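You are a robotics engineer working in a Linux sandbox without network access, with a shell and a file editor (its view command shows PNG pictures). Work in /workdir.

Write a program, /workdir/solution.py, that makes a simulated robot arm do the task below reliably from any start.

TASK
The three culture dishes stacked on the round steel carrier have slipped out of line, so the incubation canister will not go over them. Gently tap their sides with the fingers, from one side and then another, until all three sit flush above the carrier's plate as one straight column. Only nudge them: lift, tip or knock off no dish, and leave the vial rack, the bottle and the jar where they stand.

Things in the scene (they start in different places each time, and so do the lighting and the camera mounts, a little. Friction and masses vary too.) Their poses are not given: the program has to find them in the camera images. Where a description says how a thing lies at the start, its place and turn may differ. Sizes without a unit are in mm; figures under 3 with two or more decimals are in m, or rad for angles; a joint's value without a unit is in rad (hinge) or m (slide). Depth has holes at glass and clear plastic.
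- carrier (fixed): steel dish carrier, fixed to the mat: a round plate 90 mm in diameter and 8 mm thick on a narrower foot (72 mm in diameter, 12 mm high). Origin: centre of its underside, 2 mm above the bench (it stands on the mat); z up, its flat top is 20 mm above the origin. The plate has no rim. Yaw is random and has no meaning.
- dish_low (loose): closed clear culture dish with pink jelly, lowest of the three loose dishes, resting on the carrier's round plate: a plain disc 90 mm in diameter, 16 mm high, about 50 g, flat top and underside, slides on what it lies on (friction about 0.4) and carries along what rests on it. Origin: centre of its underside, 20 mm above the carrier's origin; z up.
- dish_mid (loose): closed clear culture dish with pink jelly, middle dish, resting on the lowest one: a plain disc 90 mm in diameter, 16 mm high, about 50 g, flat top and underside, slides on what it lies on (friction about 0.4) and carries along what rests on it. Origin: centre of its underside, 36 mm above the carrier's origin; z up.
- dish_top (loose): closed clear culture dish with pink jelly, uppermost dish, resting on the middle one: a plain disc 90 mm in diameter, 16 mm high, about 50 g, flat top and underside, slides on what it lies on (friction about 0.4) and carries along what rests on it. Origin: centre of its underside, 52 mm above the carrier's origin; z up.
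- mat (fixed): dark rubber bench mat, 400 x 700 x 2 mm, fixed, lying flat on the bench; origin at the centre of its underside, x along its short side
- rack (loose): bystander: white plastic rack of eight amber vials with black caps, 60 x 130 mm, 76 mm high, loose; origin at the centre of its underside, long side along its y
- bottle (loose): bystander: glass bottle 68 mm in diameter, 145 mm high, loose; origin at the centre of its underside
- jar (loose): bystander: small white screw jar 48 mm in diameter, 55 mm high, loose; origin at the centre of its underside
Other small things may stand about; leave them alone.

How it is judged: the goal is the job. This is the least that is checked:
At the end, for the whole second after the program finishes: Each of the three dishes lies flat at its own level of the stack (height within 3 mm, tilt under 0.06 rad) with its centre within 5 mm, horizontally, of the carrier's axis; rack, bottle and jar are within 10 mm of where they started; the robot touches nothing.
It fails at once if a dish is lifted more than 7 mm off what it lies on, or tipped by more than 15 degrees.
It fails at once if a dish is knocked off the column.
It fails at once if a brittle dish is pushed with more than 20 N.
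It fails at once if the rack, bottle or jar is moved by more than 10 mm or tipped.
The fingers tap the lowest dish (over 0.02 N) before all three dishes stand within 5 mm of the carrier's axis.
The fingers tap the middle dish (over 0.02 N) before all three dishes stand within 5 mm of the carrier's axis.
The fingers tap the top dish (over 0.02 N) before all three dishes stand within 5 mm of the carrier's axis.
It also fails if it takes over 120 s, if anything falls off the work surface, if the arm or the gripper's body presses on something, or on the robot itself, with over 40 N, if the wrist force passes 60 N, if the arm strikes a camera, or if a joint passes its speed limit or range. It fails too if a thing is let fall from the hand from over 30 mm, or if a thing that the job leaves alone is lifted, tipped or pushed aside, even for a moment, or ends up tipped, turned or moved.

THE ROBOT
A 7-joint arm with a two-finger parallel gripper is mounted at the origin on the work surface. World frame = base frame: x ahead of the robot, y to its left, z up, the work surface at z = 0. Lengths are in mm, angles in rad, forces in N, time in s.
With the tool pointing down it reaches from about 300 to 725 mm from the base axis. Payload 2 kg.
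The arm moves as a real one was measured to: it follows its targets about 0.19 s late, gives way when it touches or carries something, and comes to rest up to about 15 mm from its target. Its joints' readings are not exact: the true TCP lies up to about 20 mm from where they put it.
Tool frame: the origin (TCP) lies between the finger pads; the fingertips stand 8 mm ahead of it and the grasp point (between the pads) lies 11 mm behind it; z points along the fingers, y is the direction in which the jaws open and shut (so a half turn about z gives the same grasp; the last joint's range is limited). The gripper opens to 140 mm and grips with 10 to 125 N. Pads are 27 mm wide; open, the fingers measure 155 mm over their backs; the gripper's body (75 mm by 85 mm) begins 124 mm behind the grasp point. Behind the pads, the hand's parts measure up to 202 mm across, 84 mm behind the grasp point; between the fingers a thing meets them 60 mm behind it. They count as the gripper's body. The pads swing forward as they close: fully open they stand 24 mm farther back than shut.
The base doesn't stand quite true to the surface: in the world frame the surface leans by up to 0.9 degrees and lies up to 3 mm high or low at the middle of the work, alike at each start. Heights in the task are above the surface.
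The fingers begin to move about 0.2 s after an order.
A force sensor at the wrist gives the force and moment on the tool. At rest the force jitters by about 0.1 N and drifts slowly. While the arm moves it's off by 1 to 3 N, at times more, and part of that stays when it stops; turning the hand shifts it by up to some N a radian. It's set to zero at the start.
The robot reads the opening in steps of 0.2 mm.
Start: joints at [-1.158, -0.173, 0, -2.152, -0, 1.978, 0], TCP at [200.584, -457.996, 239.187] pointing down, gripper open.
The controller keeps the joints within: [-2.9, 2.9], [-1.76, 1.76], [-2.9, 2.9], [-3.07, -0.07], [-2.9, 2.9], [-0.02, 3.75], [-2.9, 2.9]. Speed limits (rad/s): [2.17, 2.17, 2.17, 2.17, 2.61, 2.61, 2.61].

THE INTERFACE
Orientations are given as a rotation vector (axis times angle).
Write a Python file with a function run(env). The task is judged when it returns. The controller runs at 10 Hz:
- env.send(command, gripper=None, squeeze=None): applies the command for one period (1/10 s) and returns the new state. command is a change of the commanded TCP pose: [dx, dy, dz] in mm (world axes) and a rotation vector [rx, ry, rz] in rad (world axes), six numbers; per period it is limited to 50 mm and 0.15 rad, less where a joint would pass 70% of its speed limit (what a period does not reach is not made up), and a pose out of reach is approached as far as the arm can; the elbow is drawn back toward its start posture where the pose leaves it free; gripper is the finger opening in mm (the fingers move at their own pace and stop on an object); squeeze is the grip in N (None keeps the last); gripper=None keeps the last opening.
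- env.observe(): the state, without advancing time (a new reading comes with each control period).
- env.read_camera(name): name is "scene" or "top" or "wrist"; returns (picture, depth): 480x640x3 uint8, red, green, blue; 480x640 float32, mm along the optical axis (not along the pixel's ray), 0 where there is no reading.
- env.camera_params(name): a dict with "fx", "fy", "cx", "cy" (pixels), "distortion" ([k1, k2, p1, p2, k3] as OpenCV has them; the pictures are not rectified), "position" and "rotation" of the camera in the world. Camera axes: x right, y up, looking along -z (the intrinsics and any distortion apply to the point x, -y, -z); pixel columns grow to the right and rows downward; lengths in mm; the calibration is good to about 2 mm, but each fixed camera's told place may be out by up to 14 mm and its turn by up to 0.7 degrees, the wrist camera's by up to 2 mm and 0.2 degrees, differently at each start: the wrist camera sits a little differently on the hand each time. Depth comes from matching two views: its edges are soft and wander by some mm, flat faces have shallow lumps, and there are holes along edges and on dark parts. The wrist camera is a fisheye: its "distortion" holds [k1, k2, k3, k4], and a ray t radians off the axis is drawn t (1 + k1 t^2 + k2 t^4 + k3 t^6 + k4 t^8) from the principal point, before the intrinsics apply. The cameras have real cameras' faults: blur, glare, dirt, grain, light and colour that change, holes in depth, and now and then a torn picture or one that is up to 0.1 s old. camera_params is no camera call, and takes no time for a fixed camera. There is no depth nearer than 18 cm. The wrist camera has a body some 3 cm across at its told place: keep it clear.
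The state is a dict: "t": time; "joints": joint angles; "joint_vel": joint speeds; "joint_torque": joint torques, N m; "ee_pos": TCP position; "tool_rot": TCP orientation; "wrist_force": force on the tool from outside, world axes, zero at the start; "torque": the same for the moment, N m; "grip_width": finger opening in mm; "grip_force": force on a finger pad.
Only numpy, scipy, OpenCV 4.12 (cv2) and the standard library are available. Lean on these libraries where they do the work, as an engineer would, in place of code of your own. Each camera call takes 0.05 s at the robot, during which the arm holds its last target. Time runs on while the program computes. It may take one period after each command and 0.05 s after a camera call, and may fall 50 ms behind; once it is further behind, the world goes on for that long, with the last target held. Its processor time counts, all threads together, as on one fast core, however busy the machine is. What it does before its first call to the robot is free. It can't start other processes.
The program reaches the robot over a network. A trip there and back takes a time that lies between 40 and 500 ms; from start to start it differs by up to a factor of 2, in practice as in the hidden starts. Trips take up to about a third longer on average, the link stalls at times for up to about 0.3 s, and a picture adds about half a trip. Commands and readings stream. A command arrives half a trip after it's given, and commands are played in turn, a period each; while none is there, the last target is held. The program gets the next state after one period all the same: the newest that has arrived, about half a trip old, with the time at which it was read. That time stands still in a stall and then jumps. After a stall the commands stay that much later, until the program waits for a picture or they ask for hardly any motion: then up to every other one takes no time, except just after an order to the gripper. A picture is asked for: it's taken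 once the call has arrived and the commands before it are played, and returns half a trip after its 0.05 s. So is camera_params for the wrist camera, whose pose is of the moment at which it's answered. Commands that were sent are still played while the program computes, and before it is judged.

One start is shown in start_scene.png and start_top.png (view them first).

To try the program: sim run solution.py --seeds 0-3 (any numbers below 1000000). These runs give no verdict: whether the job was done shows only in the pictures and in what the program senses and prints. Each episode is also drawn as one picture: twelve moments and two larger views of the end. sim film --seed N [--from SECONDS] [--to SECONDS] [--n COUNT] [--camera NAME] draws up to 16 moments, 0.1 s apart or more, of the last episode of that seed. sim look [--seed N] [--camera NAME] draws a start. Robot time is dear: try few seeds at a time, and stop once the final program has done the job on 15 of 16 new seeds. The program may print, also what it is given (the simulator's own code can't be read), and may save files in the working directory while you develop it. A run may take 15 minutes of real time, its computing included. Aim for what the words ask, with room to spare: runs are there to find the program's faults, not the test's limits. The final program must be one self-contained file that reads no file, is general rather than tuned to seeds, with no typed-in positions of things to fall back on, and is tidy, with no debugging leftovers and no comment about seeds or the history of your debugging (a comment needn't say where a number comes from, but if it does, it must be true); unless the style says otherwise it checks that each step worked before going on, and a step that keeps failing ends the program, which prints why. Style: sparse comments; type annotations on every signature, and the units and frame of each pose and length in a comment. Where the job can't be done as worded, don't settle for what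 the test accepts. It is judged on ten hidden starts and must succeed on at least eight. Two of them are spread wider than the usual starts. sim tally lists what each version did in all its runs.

View /workdir/start_scene.png

View /workdir/start_top.png

```bash
cd /workdir; ls -la; sim --help; sim run --help; sim look --help; sim film --help; nproc; python3 -c "import matplotlib"
```

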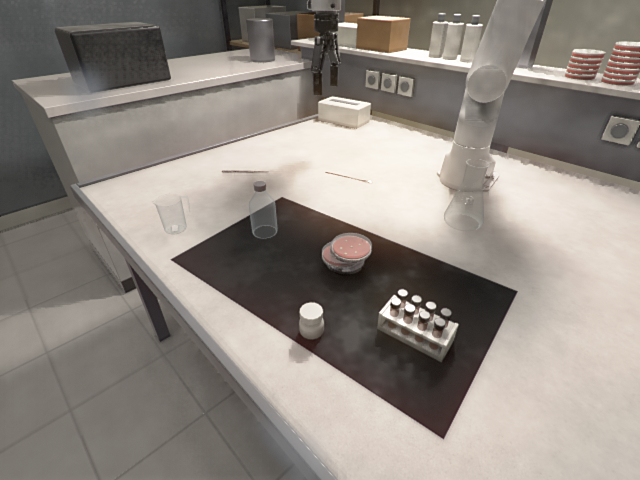

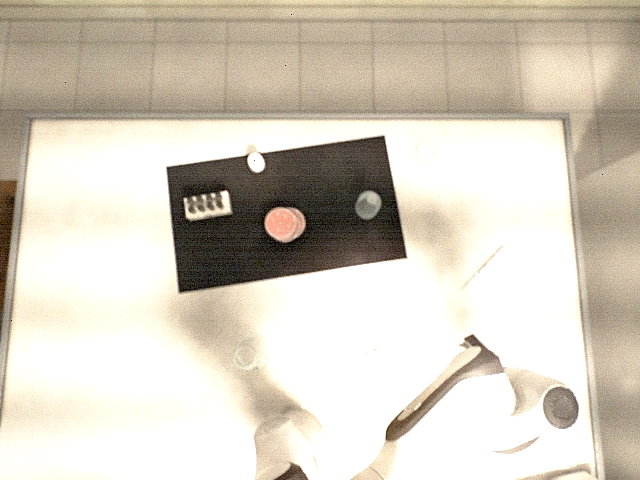

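```text
total 800
drwxr-xr-x  3 agent agent   4096 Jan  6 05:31 .
drwxr-xr-x 23 root  root    4096 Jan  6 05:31 ..
drwxr-xr-x  2 agent agent   4096 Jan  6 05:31 pics
-rw-r--r--  1 agent agent 375658 Jan  1  1970 start_scene.png
-rw-r--r--  1 agent agent 427303 Jan  1  1970 start_top.png
usage: sim [-h] {run,look,film,tally} ...

positional arguments:
  {run,look,film,tally}

options:
  -h, --help            show this help message and exit
usage: sim run [-h] [--seeds SEEDS] [--film] program

positional arguments:
  program

options:
  -h, --help     show this help message and exit
  --seeds SEEDS
  --film
usage: sim look [-h] [--seed SEED] [--camera CAMERA]

options:
  -h, --help       show this help message and exit
  --seed SEED
  --camera CAMERA
usage: sim film [-h] [--seed SEED] [--from START] [--to STOP] [--n N]
                [--camera CAMERA]

options:
  -h, --help       show this help message and exit
  --seed SEED
  --from START
  --to STOP
  --n N
  --camera CAMERA
4
Traceback (most recent call last):
  File "<string>", line 1, in <module>
    import matplotlib
ModuleNotFoundError: No module named 'matplotlib'
```

```bash
cd /workdir; for s in 0 1 2 3 4 5; do sim look --seed $s --camera top; done; sim look --seed 0 --camera wrist; sim look --seed 0; ls pics
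cat > p1.py <<'E'
import numpy as np, pickle
def run(env):
    s=env.observe(); print(s)
    out={}
    for n in ("scene","top","wrist"):
        p=env.camera_params(n); print(n,p)
        out[n]=(env.read_camera(n),p); print(env.observe()['t'])
    import time
    pickle.dump(out,open('/workdir/d_%d.pkl'%int(abs(out['top'][1]['position'][0])*1000),'wb'))
E
sim run p1.py --seeds 0; ls
```

```text
picture: /workdir/pics/look_1.png
picture: /workdir/pics/look_2.png
picture: /workdir/pics/look_3.png
picture: /workdir/pics/look_4.png
picture: /workdir/pics/look_5.png
picture: /workdir/pics/look_6.png
picture: /workdir/pics/look_7.png
picture: /workdir/pics/look_8.png
look_1.png
look_2.png
look_3.png
look_4.png
look_5.png
look_6.png
look_7.png
look_8.png
seed 0: ran (4.71 s)
  peaks (forces smoothed over 0.04 s; joint_speed as a share of its limit): {'wrist_N': 0.06, 'joint_speed': 0.0}
  printed:
    {'t': 0.0, 'joints': array([-1.15800180e+00, -1.72549429e-01,  9.43955627e-06, -2.15138260e+00,
           -1.00253563e-08,  1.97835232e+00,  3.28568026e-06]), 'joint_vel': array([-0.0039433 , -0.00136434, -0.00338936,  0.00073292,  0.00186035,
            0.00567464,  0.00057533]), 'joint_torque': array([ -0.17694456, -25.7726199 ,  -0.39036215,  23.83496335,
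             0.65096184,   2.50697308,   0.03093758]), 'ee_pos': array([ 200.61571346, -458.05980419,  238.91656501]), 'tool_rot': array([-2.62932975e+00,  1.71889049e+00,  6.33551769e-04]), 'wrist_force': array([0., 0., 0.]), 'torque': array([-0.00244455, -0.00158122, -0.00367698]), 'grip_force': 0.0, 'grip_width': 140.097}
    scene {'fx': 367.67999999999995, 'fy': 367.67999999999995, 'cx': 319.5, 'cy': 239.5, 'distortion': array([0., 0., 0., 0., 0.]), 'position': array([1079.32994952,  488.01068538,  605.92811446]), 'rotation': array([0.41296971, 1.08614995, 2.22559286])}
    0.6
    top {'fx': 494.19, 'fy': 494.19, 'cx': 316.42, 'cy': 217.2, 'distortion': array([0., 0., 0., 0., 0.]), 'position': array([ 345.50814604,  -55.39383855, 1499.897066  ]), 'rotation': array([ 0.15646942, -0.15891004, -1.5779557 ])}
    1.5667
    wrist {'fx': 265.145, 'fy': 265.475, 'cx': 315.96, 'cy': 238.75, 'distortion': array([-1.84e-02, -1.22e-03, -1.33e-03,  4.00e-05]), 'position': array([ 183.36747968, -392.87006073,  454.08459849]), 'rotation': array([-0.19822181, -0.04065607,  0.41070838])}
    3.1333
1 run
d_345508.pkl
p1.py
pics
start_scene.png
start_top.png
```

```bash
cd /workdir; python3 -c "
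import cv2,numpy as np,pickle
ims=[cv2.imread(f'pics/look_{i}.png') for i in range(1,7)]
print(ims[0].shape)
cv2.imwrite('m.png',np.vstack([np.hstack(ims[:3]),np.hstack(ims[3:])]))
d=pickle.load(open('d_345508.pkl','rb'))
r=[]
for n in d:
    (im,de),p=d[n]
    dd=cv2.applyColorMap((de%256).astype(np.uint8),cv2.COLORMAP_JET); dd[de==0]=0
    r.append(np.vstack([im[...,::-1],dd]))
cv2.imwrite('m2.png',np.hstack(r))
"
```

View /workdir/m.png

View /workdir/m2.png

```text
(480, 640, 3)
```

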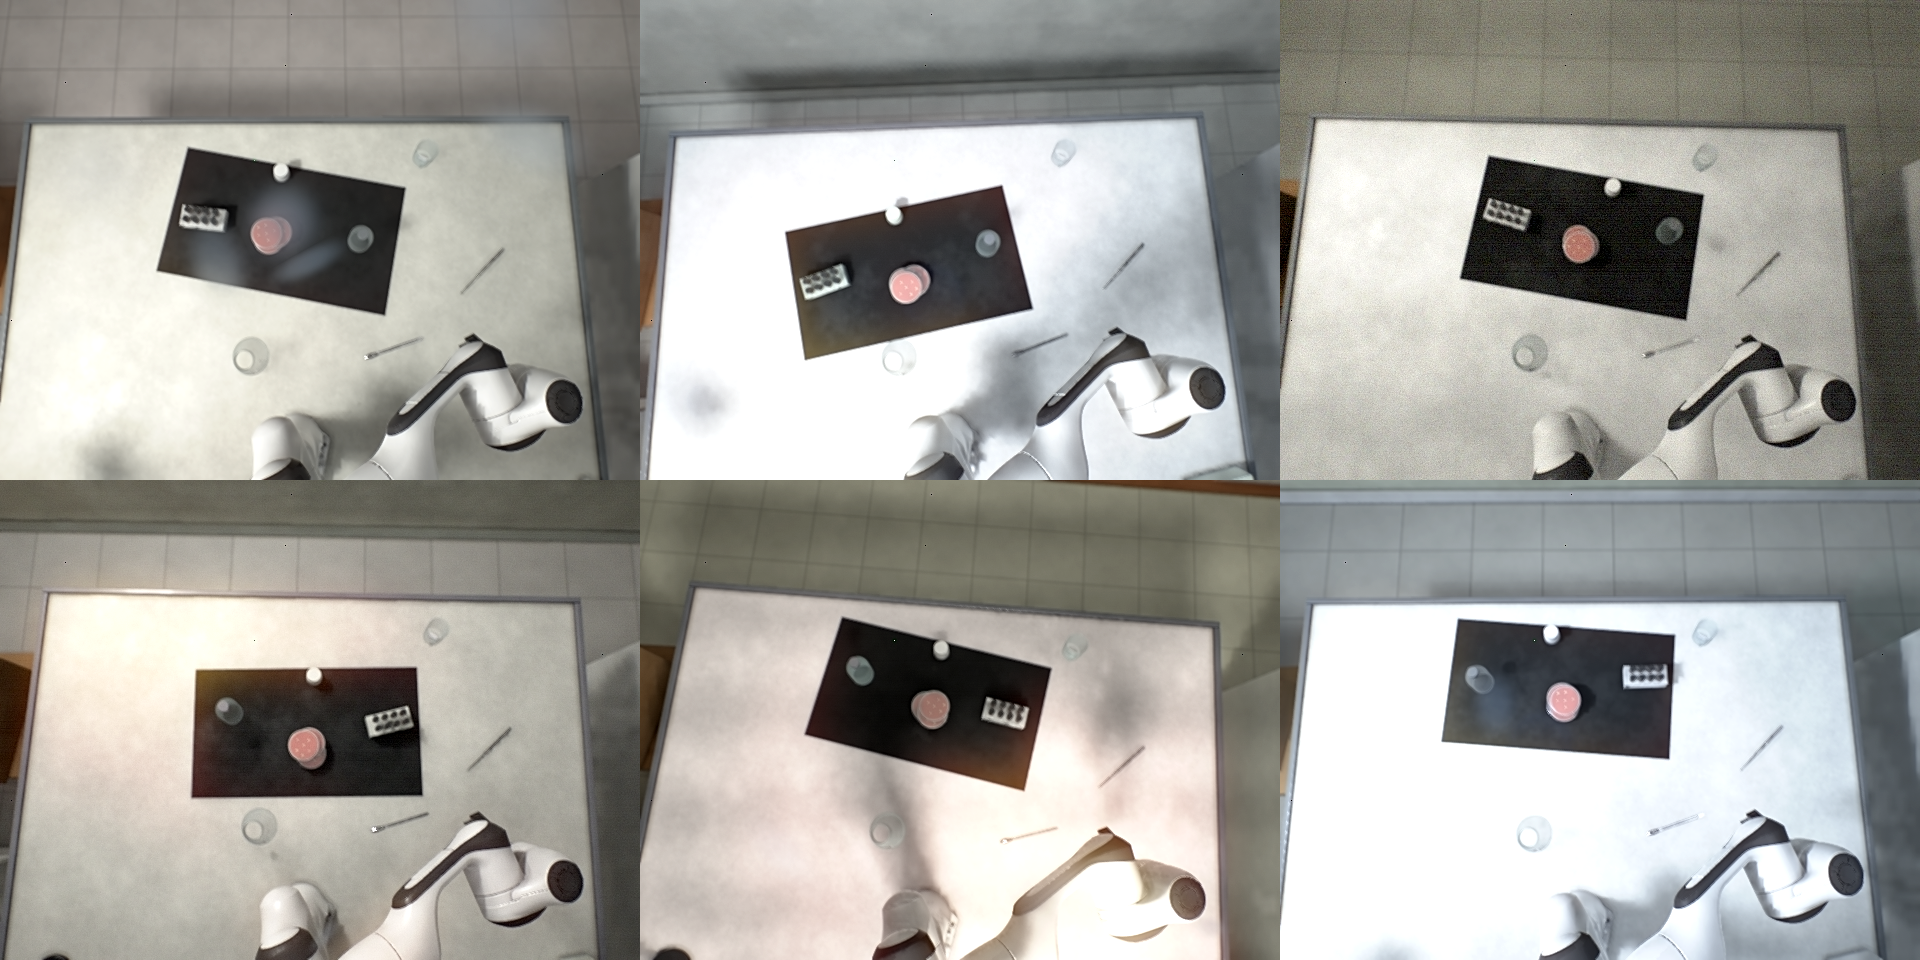

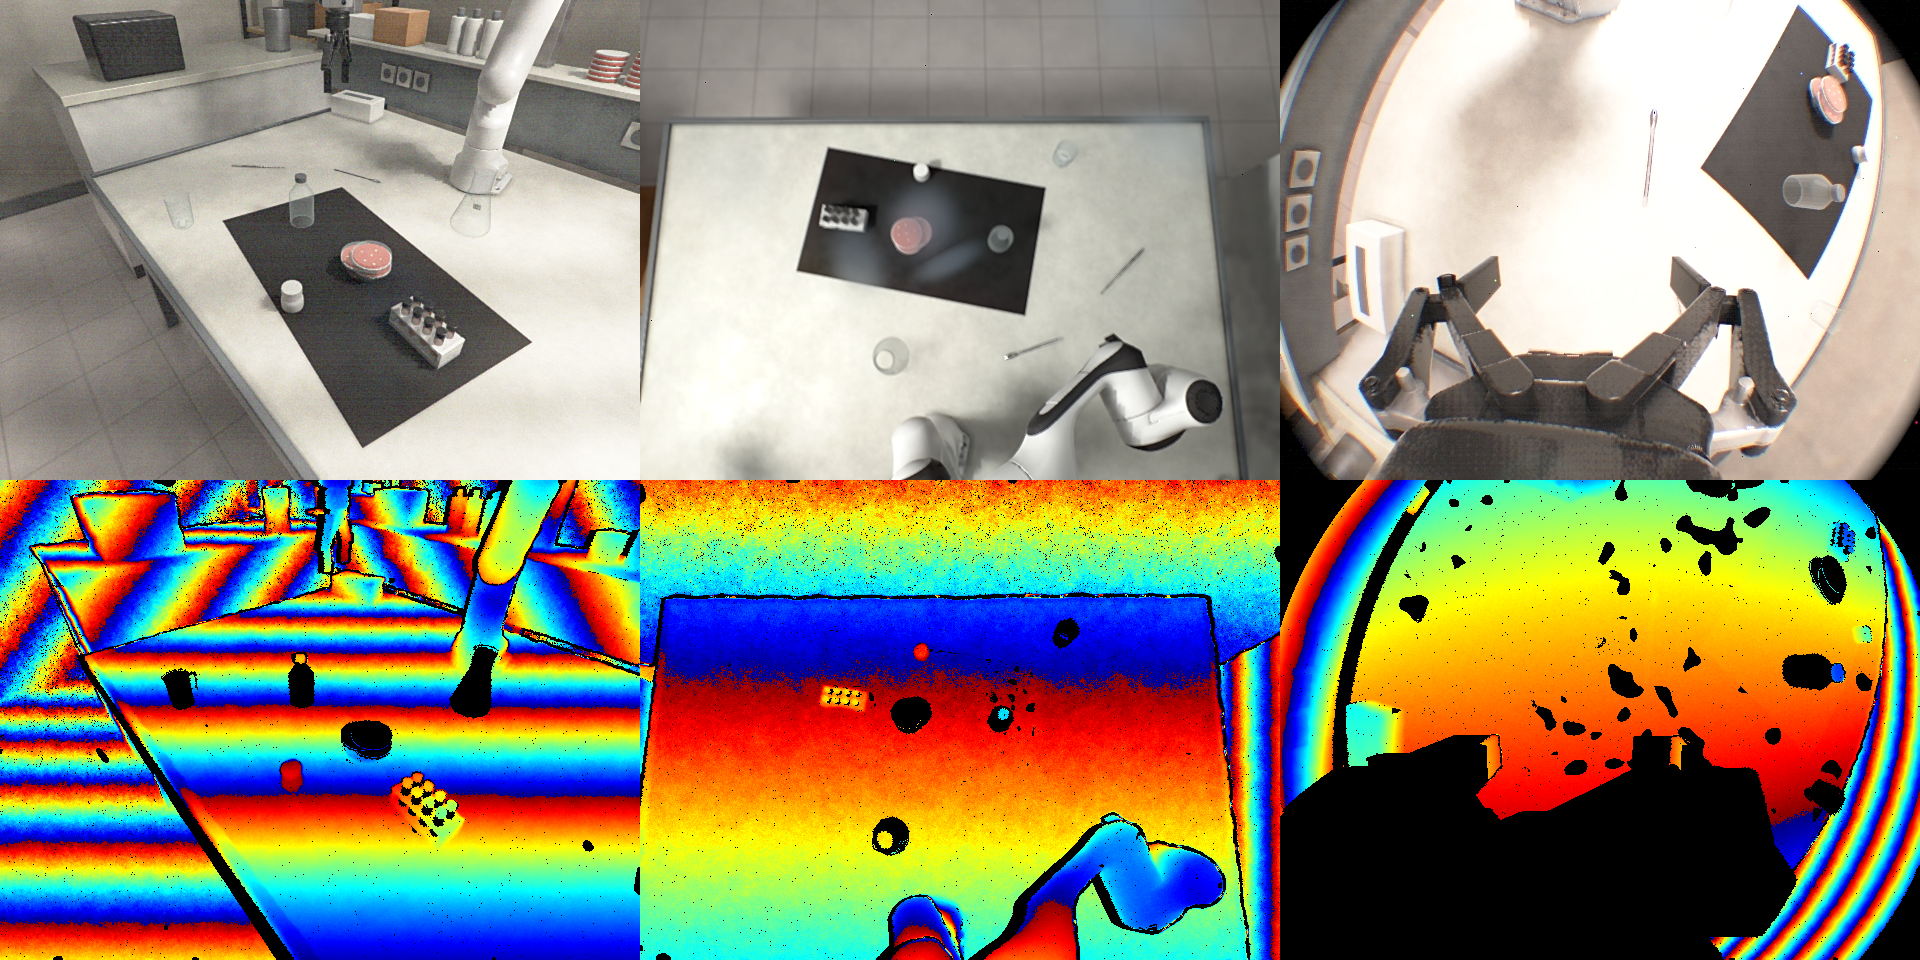

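```bash
cd /workdir; mkdir -p data; rm d_*.pkl; cat > p2.py <<'E'
import numpy as np, pickle, cv2
from scipy.spatial.transform import Rotation as R
def run(env):
    s=env.observe(); log=[]; shots=[]
    st={'p':s['ee_pos'].copy(),'R':R.from_rotvec(s['tool_rot'])}
    def shot(n):
        im=env.read_camera(n); p=env.camera_params(n); shots.append((n,im,p,env.observe())); return im,p
    def go(p,yaw,v=250,w=0.9,hold=8,g=None):
        Rt=R.from_euler('z',yaw)*R.from_euler('x',np.pi)
        d=np.array(p)-st['p']; r=(Rt*st['R'].inv()).as_rotvec()
        n=int(np.ceil(max(np.linalg.norm(d)/v,np.linalg.norm(r)/w,.3)*15))
        u=np.linspace(0,1,n+1); u=u*u*(3-2*u)
        for k in list(np.diff(u))+[0]*hold:
            st['p']=st['p']+d*k; st['R']=R.from_rotvec(r*k)*st['R']
            o=env.send(np.r_[d*k,r*k],gripper=g); log.append((st['p'].copy(),st['R'].as_rotvec(),o))
        print(round(o['t'],1),np.round(o['ee_pos']-st['p'],1),np.round((R.from_rotvec(o['tool_rot'])*st['R'].inv()).as_rotvec(),4),np.round(o['wrist_force'],1),o['grip_width'])
    print(R.from_rotvec(s['tool_rot']).as_matrix())
    shot('scene'); (im,de),p=shot('top')
    f=cv2.GaussianBlur(im.astype(np.float32),(0,0),2)
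    red=(f[...,0]-f[...,1])*(de==0)
    red=cv2.blur(red,(25,25)); v,u=np.unravel_index(red.argmax(),red.shape)
    ray=R.from_rotvec(p['rotation']).apply([(u-p['cx'])/p['fx'],-(v-p['cy'])/p['fy'],-1])
    c=p['position']+ray*(60-p['position'][2])/ray[2]; print(c)
    x,y=c[:2]
    go([x,y,240],0); shot('wrist')
    go([x,y,130],0); shot('wrist')
    go([x,y,90],0); shot('wrist')
    go([x-60,y,100],0); shot('wrist')
    go([x,y,100],1.57); shot('wrist')
    go([x,y-50,110],1.57); shot('wrist')
    go([x,y,100],0); go([x,y,100],-1.57); shot('wrist')
    go([x,y+50,110],-1.57); shot('wrist')
    go([x,y,130],-1.57,g=92,hold=15); shot('wrist'); shot('scene')
    for d in (2,4,6,8,6,4,2,0,-2,-4): go([x+d,y,130],-1.57,hold=4)
    pickle.dump((shots,log),open('data/a_%d_%d.pkl'%(x,y),'wb'))
E
sim run p2.py --seeds 0-2; ls data
```

```text
seed 0: ran (52.32 s)
  peaks (forces smoothed over 0.04 s; joint_speed as a share of its limit): {'wrist_N': 1.65, 'joint_speed': 0.35}
  printed:
    [[ 4.01176148e-01 -9.16000906e-01 -1.94397876e-04]
     [-9.16000801e-01 -4.01176195e-01  4.39799597e-04]
     [-4.80844629e-04  1.63150185e-06 -9.99999884e-01]]
    [586.40898917  89.94592035  60.        ]
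    6.4 [-4.1  1.6 -3.3] [ 0.0163 -0.0117  0.0047] [-2.6 -0.6 -0.3] 140.097
    9.7 [-3.6  1.8  7.4] [0.0167 0.0198 0.0058] [-3.  -1.1 -2.2] 140.097
    12.7 [-3.9  0.1  1.5] [0.008  0.016  0.0055] [-2.5 -1.2 -0.7] 140.097
    15.4 [13.8 -1.4 -7.4] [-0.0103  0.0219  0.0182] [-2.8 -1.   0.4] 140.097
    20.4 [-2.9  0.3 -1.5] [ 0.0018 -0.013  -0.0428] [-1.9 -4.1  0. ] 140.097
    23.4 [ 3.6 -1.6 -8.2] [-0.0115 -0.0093 -0.0132] [-2.1 -4.4 -0. ] 140.097
    28.7 [-2.9 -4.7 -0.7] [-0.0087 -0.0037  0.0346] [-2.1 -0.8 -0. ] 140.097
    32.2 [-3.1 -4.6 -1.1] [-0.0089 -0.0031  0.0441] [ 0.6 -0.1  0.2] 140.097
    35.2 [-2.8 -3.7 -2. ] [ 0.0078 -0.0094  0.0124] [ 0.7 -0.1  0.1] 140.097
    38.8 [ 3.5  2.  -6.2] [ 0.0061 -0.0054 -0.018 ] [ 1.1 -0.4 -0.2] 92.058
    42.3 [ 1.3  3.1 -6.2] [ 0.008  -0.005  -0.0168] [ 1.  -0.1 -0.2] 92.058
    43.2 [-0.8  3.2 -6.2] [ 0.0096 -0.0047 -0.0172] [ 1.  -0.1 -0.1] 92.058
    44.1 [-2.   3.3 -5.5] [ 0.0109 -0.0061 -0.0175] [ 0.8 -0.3 -0.1] 92.058
    45.0 [-2.9  3.2 -4. ] [ 0.0112 -0.0072 -0.0174] [ 0.9 -0.2 -0.2] 92.058
    45.9 [-0.3  3.1 -3. ] [ 0.0114 -0.0078 -0.0172] [ 0.6 -0.3 -0.3] 92.058
    46.8 [ 1.5  3.3 -3.1] [ 0.0114 -0.0071 -0.0164] [ 0.7 -0.3 -0.3] 92.058
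    47.7 [ 3.3  3.5 -3.1] [ 0.0114 -0.0067 -0.0159] [ 0.7 -0.3 -0.3] 92.058
    48.6 [ 5.   3.8 -3.2] [ 0.0114 -0.0061 -0.0154] [ 0.9 -0.4 -0.3] 92.058
    49.4 [ 6.8  4.  -3.2] [ 0.0113 -0.0054 -0.0149] [ 0.9 -0.3 -0. ] 92.058
    50.4 [ 7.7  4.2 -4.1] [ 0.0111 -0.0033 -0.0144] [ 1.1 -0.4  0. ] 92.058
seed 1: ran (50.38 s)
  peaks (forces smoothed over 0.04 s; joint_speed as a share of its limit): {'wrist_N': 1.52, 'joint_speed': 0.34}
  printed:
    [[ 4.01179077e-01 -9.15999624e-01 -1.92787244e-04]
     [-9.15999519e-01 -4.01179123e-01  4.38788801e-04]
     [-4.79272594e-04  5.60136325e-07 -9.99999885e-01]]
    [424.30185641 123.2469008   60.        ]
    6.0 [-8.2 -0.5 -2.7] [0.0063 0.0077 0.0055] [ 0.4  2.4 -0.1] 140.097
    9.1 [-4.7  0.4 -2.2] [0.0091 0.022  0.0068] [ 0.7  1.6 -1. ] 140.097
    11.8 [-4.2  0.3 -0.1] [0.0089 0.0178 0.0061] [ 1.   2.  -0.7] 140.097
    14.5 [15.4  1.9 -7.8] [-0.0041  0.0111  0.0145] [-0.7  2.7 -0.1] 140.097
    19.5 [-5.2  1.3 -1. ] [ 0.01   -0.002  -0.0393] [-1.   3.   0.1] 140.097
    22.4 [ 4.8  5.  -5.7] [ 0.0104 -0.0021 -0.0217] [-0.9  2.2  0.3] 140.097
    27.2 [-6.1 -7.  -0.3] [-0.0129  0.0056  0.0366] [0.7 1.9 0.1] 140.097
    30.8 [-6.3 -5.9 -0.9] [-0.0133  0.0066  0.027 ] [-0.3 -0.3  0.1] 140.097
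    33.8 [-0.6 -3.7 -1.8] [-0.0048 -0.0152  0.017 ] [ 0.1 -0.2 -0.2] 140.097
    37.2 [ 4.8  3.2 -3.7] [ 0.0066 -0.001  -0.0194] [-0.4 -0.2  0. ] 92.058
    40.3 [ 2.8  3.2 -3.7] [ 0.0066 -0.001  -0.0194] [-0.3 -0.2  0. ] 92.058
    41.2 [ 0.9  2.9 -3.7] [ 0.0068 -0.001  -0.0203] [-0.2 -0.2 -0.1] 92.058
    42.2 [-1.   2.3 -3.6] [ 0.0073 -0.0008 -0.0208] [-0.5 -0.2  0.1] 92.058
    43.0 [-2.9  2.  -3.6] [ 0.0077 -0.0007 -0.0209] [-0.5 -0.1  0.1] 92.058
    43.9 [-0.8  1.7 -3.6] [ 0.008  -0.0006 -0.0207] [-0.6 -0.2  0. ] 92.058
    44.9 [ 1.1  2.2 -3.6] [ 0.0081 -0.0006 -0.0197] [-0.4 -0.3 -0.1] 92.058
    45.7 [ 3.   2.6 -3.6] [ 0.0081 -0.0006 -0.0188] [-0.6 -0.3 -0.1] 92.058
    46.6 [ 4.8  3.1 -3.6] [ 0.0081 -0.0006 -0.0176] [-0.8 -0.4 -0.1] 92.058
    47.5 [ 6.5  3.5 -3.7] [ 0.008  -0.0002 -0.0165] [-0.4 -0.3  0.3] 92.058
    48.4 [ 7.3  3.6 -4.6] [ 0.0075  0.0017 -0.0156] [-0.3 -0.1  0.3] 92.058
seed 2: ran (50.98 s)
  peaks (forces smoothed over 0.04 s; joint_speed as a share of its limit): {'wrist_N': 1.58, 'joint_speed': 0.35}
  printed:
    [[ 4.01182503e-01 -9.15998123e-01 -1.93531067e-04]
     [-9.15998020e-01 -4.01182550e-01  4.34553702e-04]
     [-4.75691662e-04  2.93873205e-06 -9.99999887e-01]]
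    [560.31242535  -3.81497063  60.        ]
    5.8 [-3.5  3.  -3.2] [ 0.0121 -0.0128 -0.0038] [0.3 0.4 0.6] 140.097
    8.8 [-3.9  2.5 -1.9] [0.0196 0.0194 0.0075] [-0.4  0.4 -1. ] 140.097
    11.7 [-3.8  2.2 -0.5] [0.0169 0.0152 0.0067] [ 0.2  0.7 -0.3] 140.097
    14.4 [20.3 -0.9 -9.8] [0.0033 0.0261 0.0065] [ 0.2  0.1 -1.3] 140.097
    19.6 [-1.8  0.3 -1.7] [ 0.0035 -0.013  -0.0254] [-1.1  0.6 -0.3] 140.097
    22.4 [-0.  -2.  -3.6] [-0.0051 -0.0113 -0.0169] [-0.8 -0.8  0.4] 140.097
    27.6 [ 0.1 -3.8  0.7] [-0.0082 -0.0004  0.0259] [ 0.  -0.  -0.2] 140.097
    31.1 [-0.  -4.4  0.3] [-0.011   0.0003  0.0286] [ 0.1 -0.5 -0.1] 140.097
    33.9 [ 1.4 -0.9 -7.2] [-0.0022 -0.006   0.0162] [-0.6 -0.  -0.2] 140.097
    37.4 [ 2.5 -1.7 -6.1] [-0.0056 -0.0065 -0.0142] [-0.   0.   0.1] 92.058
    41.0 [ 0.5 -0.4 -6.1] [-0.0052 -0.0065 -0.0121] [-0.  -0.3  0.1] 92.058
    41.9 [-1.2 -0.2 -5.9] [-0.0044 -0.0069 -0.012 ] [-0.2 -0.5 -0.3] 92.058
    42.8 [-2.1 -0.1 -4.7] [-0.0038 -0.0087 -0.012 ] [-0.2 -0.3  0.1] 92.058
    43.6 [-3.1 -0.  -3.4] [-0.0034 -0.0099 -0.012 ] [-0.2 -0.5 -0. ] 92.058
    44.6 [-0.2  0.1 -2.3] [-0.0031 -0.0106 -0.0119] [-0.2 -0.4 -0. ] 92.058
    45.4 [ 1.5  0.1 -2.4] [-0.0029 -0.0098 -0.012 ] [-0.3 -0.3 -0.1] 92.058
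    46.2 [ 3.3  0.1 -2.5] [-0.0028 -0.0092 -0.012 ] [-0.1 -0.5 -0.1] 92.058
    47.2 [ 5.   0.1 -2.5] [-0.0027 -0.0083 -0.012 ] [-0.1 -0.4 -0.3] 92.058
    48.2 [ 6.6  0.1 -2.6] [-0.0026 -0.0073 -0.0121] [-0.1 -0.4 -0.1] 92.058
    48.9 [ 7.9  0.1 -3.3] [-0.0026 -0.0058 -0.0121] [ 0.1 -0.4 -0.1] 92.058
seed 0 drawn, picture: /workdir/pics/film_4_0.png
seed 1 drawn, picture: /workdir/pics/film_4_1.png
seed 2 drawn, picture: /workdir/pics/film_4_2.png
3 run
a_424_123.pkl
a_560_-3.pkl
a_586_89.pkl
```

```bash
cd /workdir; cat > v1.py <<'E'
import cv2,numpy as np,pickle,glob
for k,f in enumerate(sorted(glob.glob('data/a_*'))):
    shots,log=pickle.load(open(f,'rb'))
    ims=[s[1][0][...,::-1] for s in shots if s[0]=='wrist']
    cv2.imwrite(f'w{k}.png',np.vstack([np.hstack(ims[i:i+3]) for i in (0,3,6)]))
    from scipy.spatial.transform import Rotation as R
    for n,im,p,o in shots:
        if n=='wrist':
            Rt=R.from_rotvec(o['tool_rot'])
            print(Rt.inv().apply(p['position']-o['ee_pos']).round(1),(Rt.inv()*R.from_rotvec(p['rotation'])).as_rotvec().round(4))
E
python3 v1.py
```

View /workdir/w0.png

View /workdir/pics/film_4_0.png

```text
[ -66.7  -10.4 -215.1] [ 2.1158 -2.1143 -0.2128]
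[ -66.7  -10.4 -215.1] [ 2.1158 -2.1143 -0.2128]
[ -66.7  -10.4 -215.1] [ 2.1158 -2.1143 -0.2128]
[ -66.7  -10.4 -215.1] [ 2.1158 -2.1143 -0.2128]
[ -66.7  -10.4 -215.1] [ 2.1158 -2.1143 -0.2128]
[ -66.7  -10.4 -215.1] [ 2.1158 -2.1143 -0.2128]
[ -66.7  -10.4 -215.1] [ 2.1158 -2.1143 -0.2128]
[ -66.7  -10.4 -215.1] [ 2.1158 -2.1143 -0.2128]
[ -66.7  -10.4 -215.1] [ 2.1158 -2.1143 -0.2128]
[ -66.7  -10.3 -215.1] [ 2.1158 -2.1143 -0.2128]
[ -66.7  -10.3 -215.1] [ 2.1158 -2.1143 -0.2128]
[ -66.7  -10.3 -215.1] [ 2.1158 -2.1143 -0.2128]
[ -66.7  -10.3 -215.1] [ 2.1158 -2.1143 -0.2128]
[ -66.7  -10.3 -215.1] [ 2.1158 -2.1143 -0.2128]
[ -66.7  -10.3 -215.1] [ 2.1158 -2.1143 -0.2128]
[ -66.7  -10.3 -215.1] [ 2.1158 -2.1143 -0.2128]
[ -66.7  -10.3 -215.1] [ 2.1158 -2.1143 -0.2128]
[ -66.7  -10.4 -215.1] [ 2.1158 -2.1143 -0.2128]
[ -66.7  -10.4 -215.1] [ 2.1158 -2.1143 -0.2128]
[ -66.7  -10.4 -215.1] [ 2.1158 -2.1143 -0.2128]
[ -66.7  -10.4 -215.1] [ 2.1158 -2.1143 -0.2128]
[ -66.7  -10.4 -215.1] [ 2.1158 -2.1143 -0.2128]
[ -66.7  -10.4 -215.1] [ 2.1158 -2.1143 -0.2128]
[ -66.7  -10.4 -215.1] [ 2.1158 -2.1143 -0.2128]
[ -66.7  -10.4 -215.1] [ 2.1158 -2.1143 -0.2128]
[ -66.7  -10.4 -215.1] [ 2.1158 -2.1143 -0.2128]
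[ -66.7  -10.4 -215.1] [ 2.1158 -2.1143 -0.2128]
```

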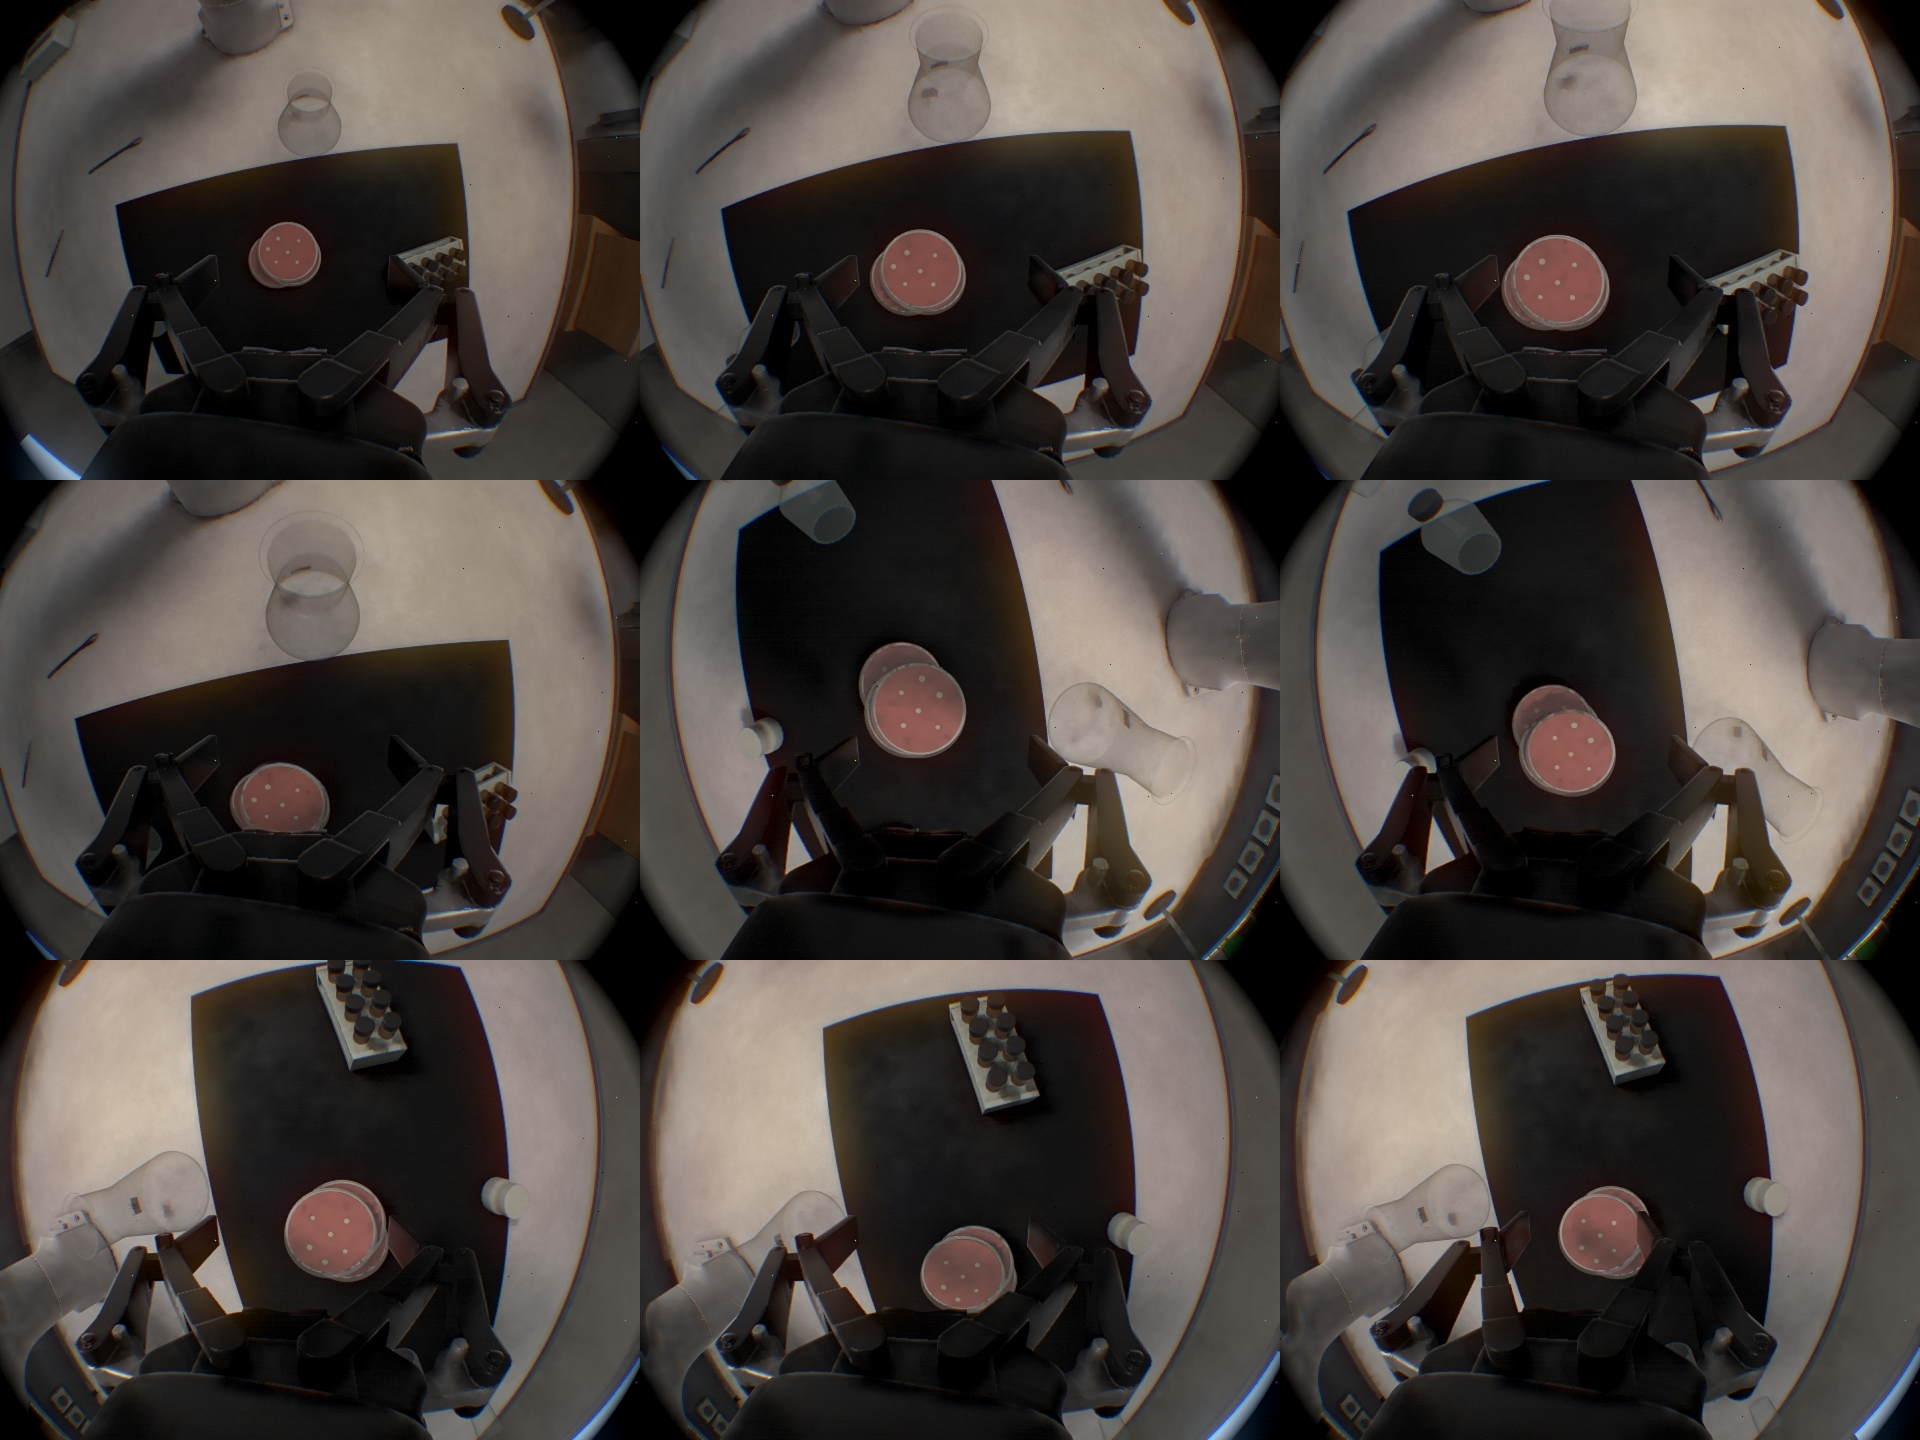

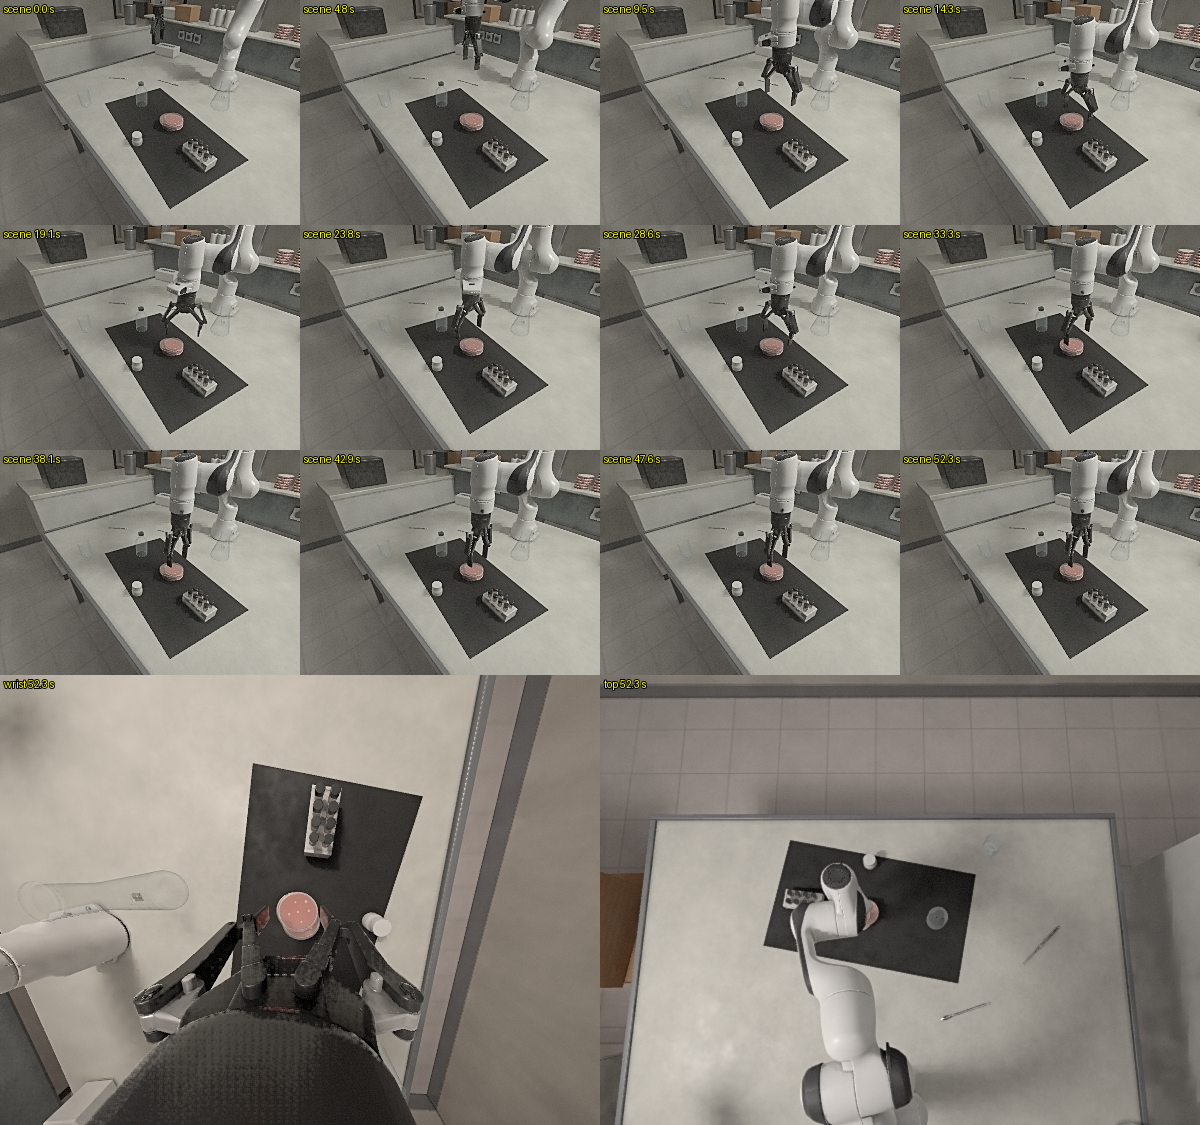

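```bash
cd /workdir; cat > geo.py <<'E'
import numpy as np, cv2
from scipy.spatial.transform import Rotation as R
def proj(P,p,fish=True):
    q=R.from_rotvec(p['rotation']).inv().apply(P-p['position'])*[1,-1,-1]
    if fish:
        r=np.hypot(q[:,0],q[:,1]); t=np.arctan2(r,q[:,2]); k=p['distortion']
        s=t*(1+k[0]*t**2+k[1]*t**4+k[2]*t**6+k[3]*t**8)/r
    else: s=1/q[:,2]
    return np.c_[q[:,0]*s*p['fx']+p['cx'],q[:,1]*s*p['fy']+p['cy']]
def cloud(de,p):
    v,u=np.nonzero(de); 
    K=np.array([[p['fx'],0,p['cx']],[0,p['fy'],p['cy']],[0,0,1]])
    uv=np.c_[u,v].astype(np.float64)[:,None]
    n=(cv2.fisheye.undistortPoints(uv,K,p['distortion']) if len(p['distortion'])==4 else cv2.undistortPoints(uv,K,p['distortion']))[:,0]
    return R.from_rotvec(p['rotation']).apply(np.c_[n[:,0],-n[:,1],-np.ones(len(n))]*de[v,u][:,None])+p['position']
E
cat > v2.py <<'E'
import cv2,numpy as np,pickle,glob
from geo import *
rows=[]
for k,f in enumerate(sorted(glob.glob('data/a_*'))):
    shots,log=pickle.load(open(f,'rb'))
    x,y=map(float,f[7:-4].split('_'))
    r=[]
    for i,(n,(im,de),p,o) in enumerate(shots):
        P=cloud(de,p); d=np.hypot(P[:,0]-x,P[:,1]-y); Q=P[(d>70)&(d<170)&(abs(P[:,2])<30)]
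        for _ in range(4):
            A=np.c_[Q[:,0]-x,Q[:,1]-y,np.ones(len(Q))]; c=np.linalg.lstsq(A,Q[:,2],rcond=None)[0]; e=A@c-Q[:,2]; Q=Q[abs(e)<2.5*e.std()]
        print(n,o['ee_pos'].round(),c.round(4),e.std().round(2),len(Q))
        if i in(0,4,6,8,11):
            u,v=proj(np.array([[x,y,45]]),p,n=='wrist')[0].astype(int); h=40 if n=='scene' else 80
            c=im[v-h:v+h,u-h:u+h,::-1].astype(np.float32); c=(c/np.percentile(c,99.5)).clip(0,1)**.7*255
            r.append(cv2.resize(c.astype(np.uint8),(400,400),interpolation=cv2.INTER_CUBIC))
    rows.append(np.hstack(r))
cv2.imwrite('m.png',np.vstack(rows))
E
python3 v2.py
```

View /workdir/m.png

```text
scene [ 201. -458.  239.] [ 1.0400e-02  6.6000e-03 -8.7288e+00] 1.49 6402
top [ 201. -458.  239.] [ 0.0084  0.0078 -6.0215] 3.85 7653
wrist [417. 123. 237.] [ 0.0382 -0.0163  7.82  ] 1.03 14763
wrist [421. 124. 129.] [ 0.0399 -0.0121  7.7628] 0.89 20177
wrist [421. 124.  90.] [ 0.0408 -0.0102  7.5087] 0.86 23699
wrist [369. 123.  97.] [ 4.2700e-02 -5.2000e-03  9.0784e+00] 0.9 18155
wrist [420. 125.  99.] [ 0.0395 -0.0079  7.3766] 0.82 24000
wrist [429.  77. 106.] [ 0.0398 -0.0134  6.4091] 0.86 18462
wrist [418. 117.  99.] [ 0.0342 -0.0093  7.5517] 0.76 27275
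wrist [424. 169. 108.] [ 3.5400e-02 -5.3000e-03  7.9774e+00] 0.78 20702
wrist [429. 126. 126.] [ 0.0345 -0.0109  7.5753] 0.78 20955
scene [429. 126. 126.] [ 9.9000e-03  3.3000e-03 -8.6073e+00] 1.52 6382
scene [ 201. -458.  239.] [  0.0111   0.0129 -10.1638] 1.46 5908
top [ 201. -458.  239.] [ 1.19000e-02 -3.70000e-03  1.24725e+01] 3.85 6934
wrist [559.  -1. 237.] [ 0.0321 -0.023   8.0138] 0.95 20470
wrist [558.  -2. 126.] [ 0.0326 -0.0219  7.6728] 0.77 27402
wrist [557.  -2.  88.] [ 0.0328 -0.0203  7.7481] 0.72 30779
wrist [501.  -6.  97.] [ 0.0332 -0.0179  8.8523] 0.73 22039
wrist [559.  -3.  98.] [ 0.0316 -0.0189  8.0759] 0.73 32642
wrist [560. -56. 107.] [ 0.03   -0.0212  7.0337] 0.73 23666
wrist [560.  -8. 100.] [ 0.0332 -0.0193  7.9806] 0.73 30665
wrist [562.  45. 103.] [ 0.0348 -0.0173  8.8593] 0.72 23458
wrist [563.  -4. 124.] [ 0.0333 -0.0199  8.0301] 0.77 25291
scene [563.  -4. 124.] [  0.0108   0.0122 -10.1277] 1.43 5852
scene [ 201. -458.  239.] [2.00000e-04 5.80000e-03 1.21298e+01] 1.47 7384
top [ 201. -458.  239.] [1.9000e-03 4.5000e-03 7.0816e+00] 3.86 7496
wrist [585.  91. 237.] [ 0.0375 -0.0256  9.3658] 0.97 19573
wrist [584.  90. 125.] [ 0.0378 -0.023   9.1695] 0.79 26101
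wrist [584.  89.  88.] [ 0.0375 -0.0214  9.258 ] 0.74 29170
wrist [528.  86.  97.] [ 0.038  -0.018  10.6137] 0.75 21921
wrist [585.  90.  98.] [ 0.0396 -0.015   9.5617] 0.73 31332
wrist [590.  37. 103.] [ 0.0378 -0.0167  8.6655] 0.72 23268
wrist [583.  87.  99.] [ 0.0314 -0.0156  9.5865] 0.73 29017
wrist [584. 140. 108.] [ 0.0329 -0.0152 10.4937] 0.73 21530
wrist [590.  93. 124.] [ 0.0321 -0.0171  9.6056] 0.78 23407
scene [590.  93. 124.] [-1.00000e-04  6.90000e-03  1.19634e+01] 1.45 7249
```

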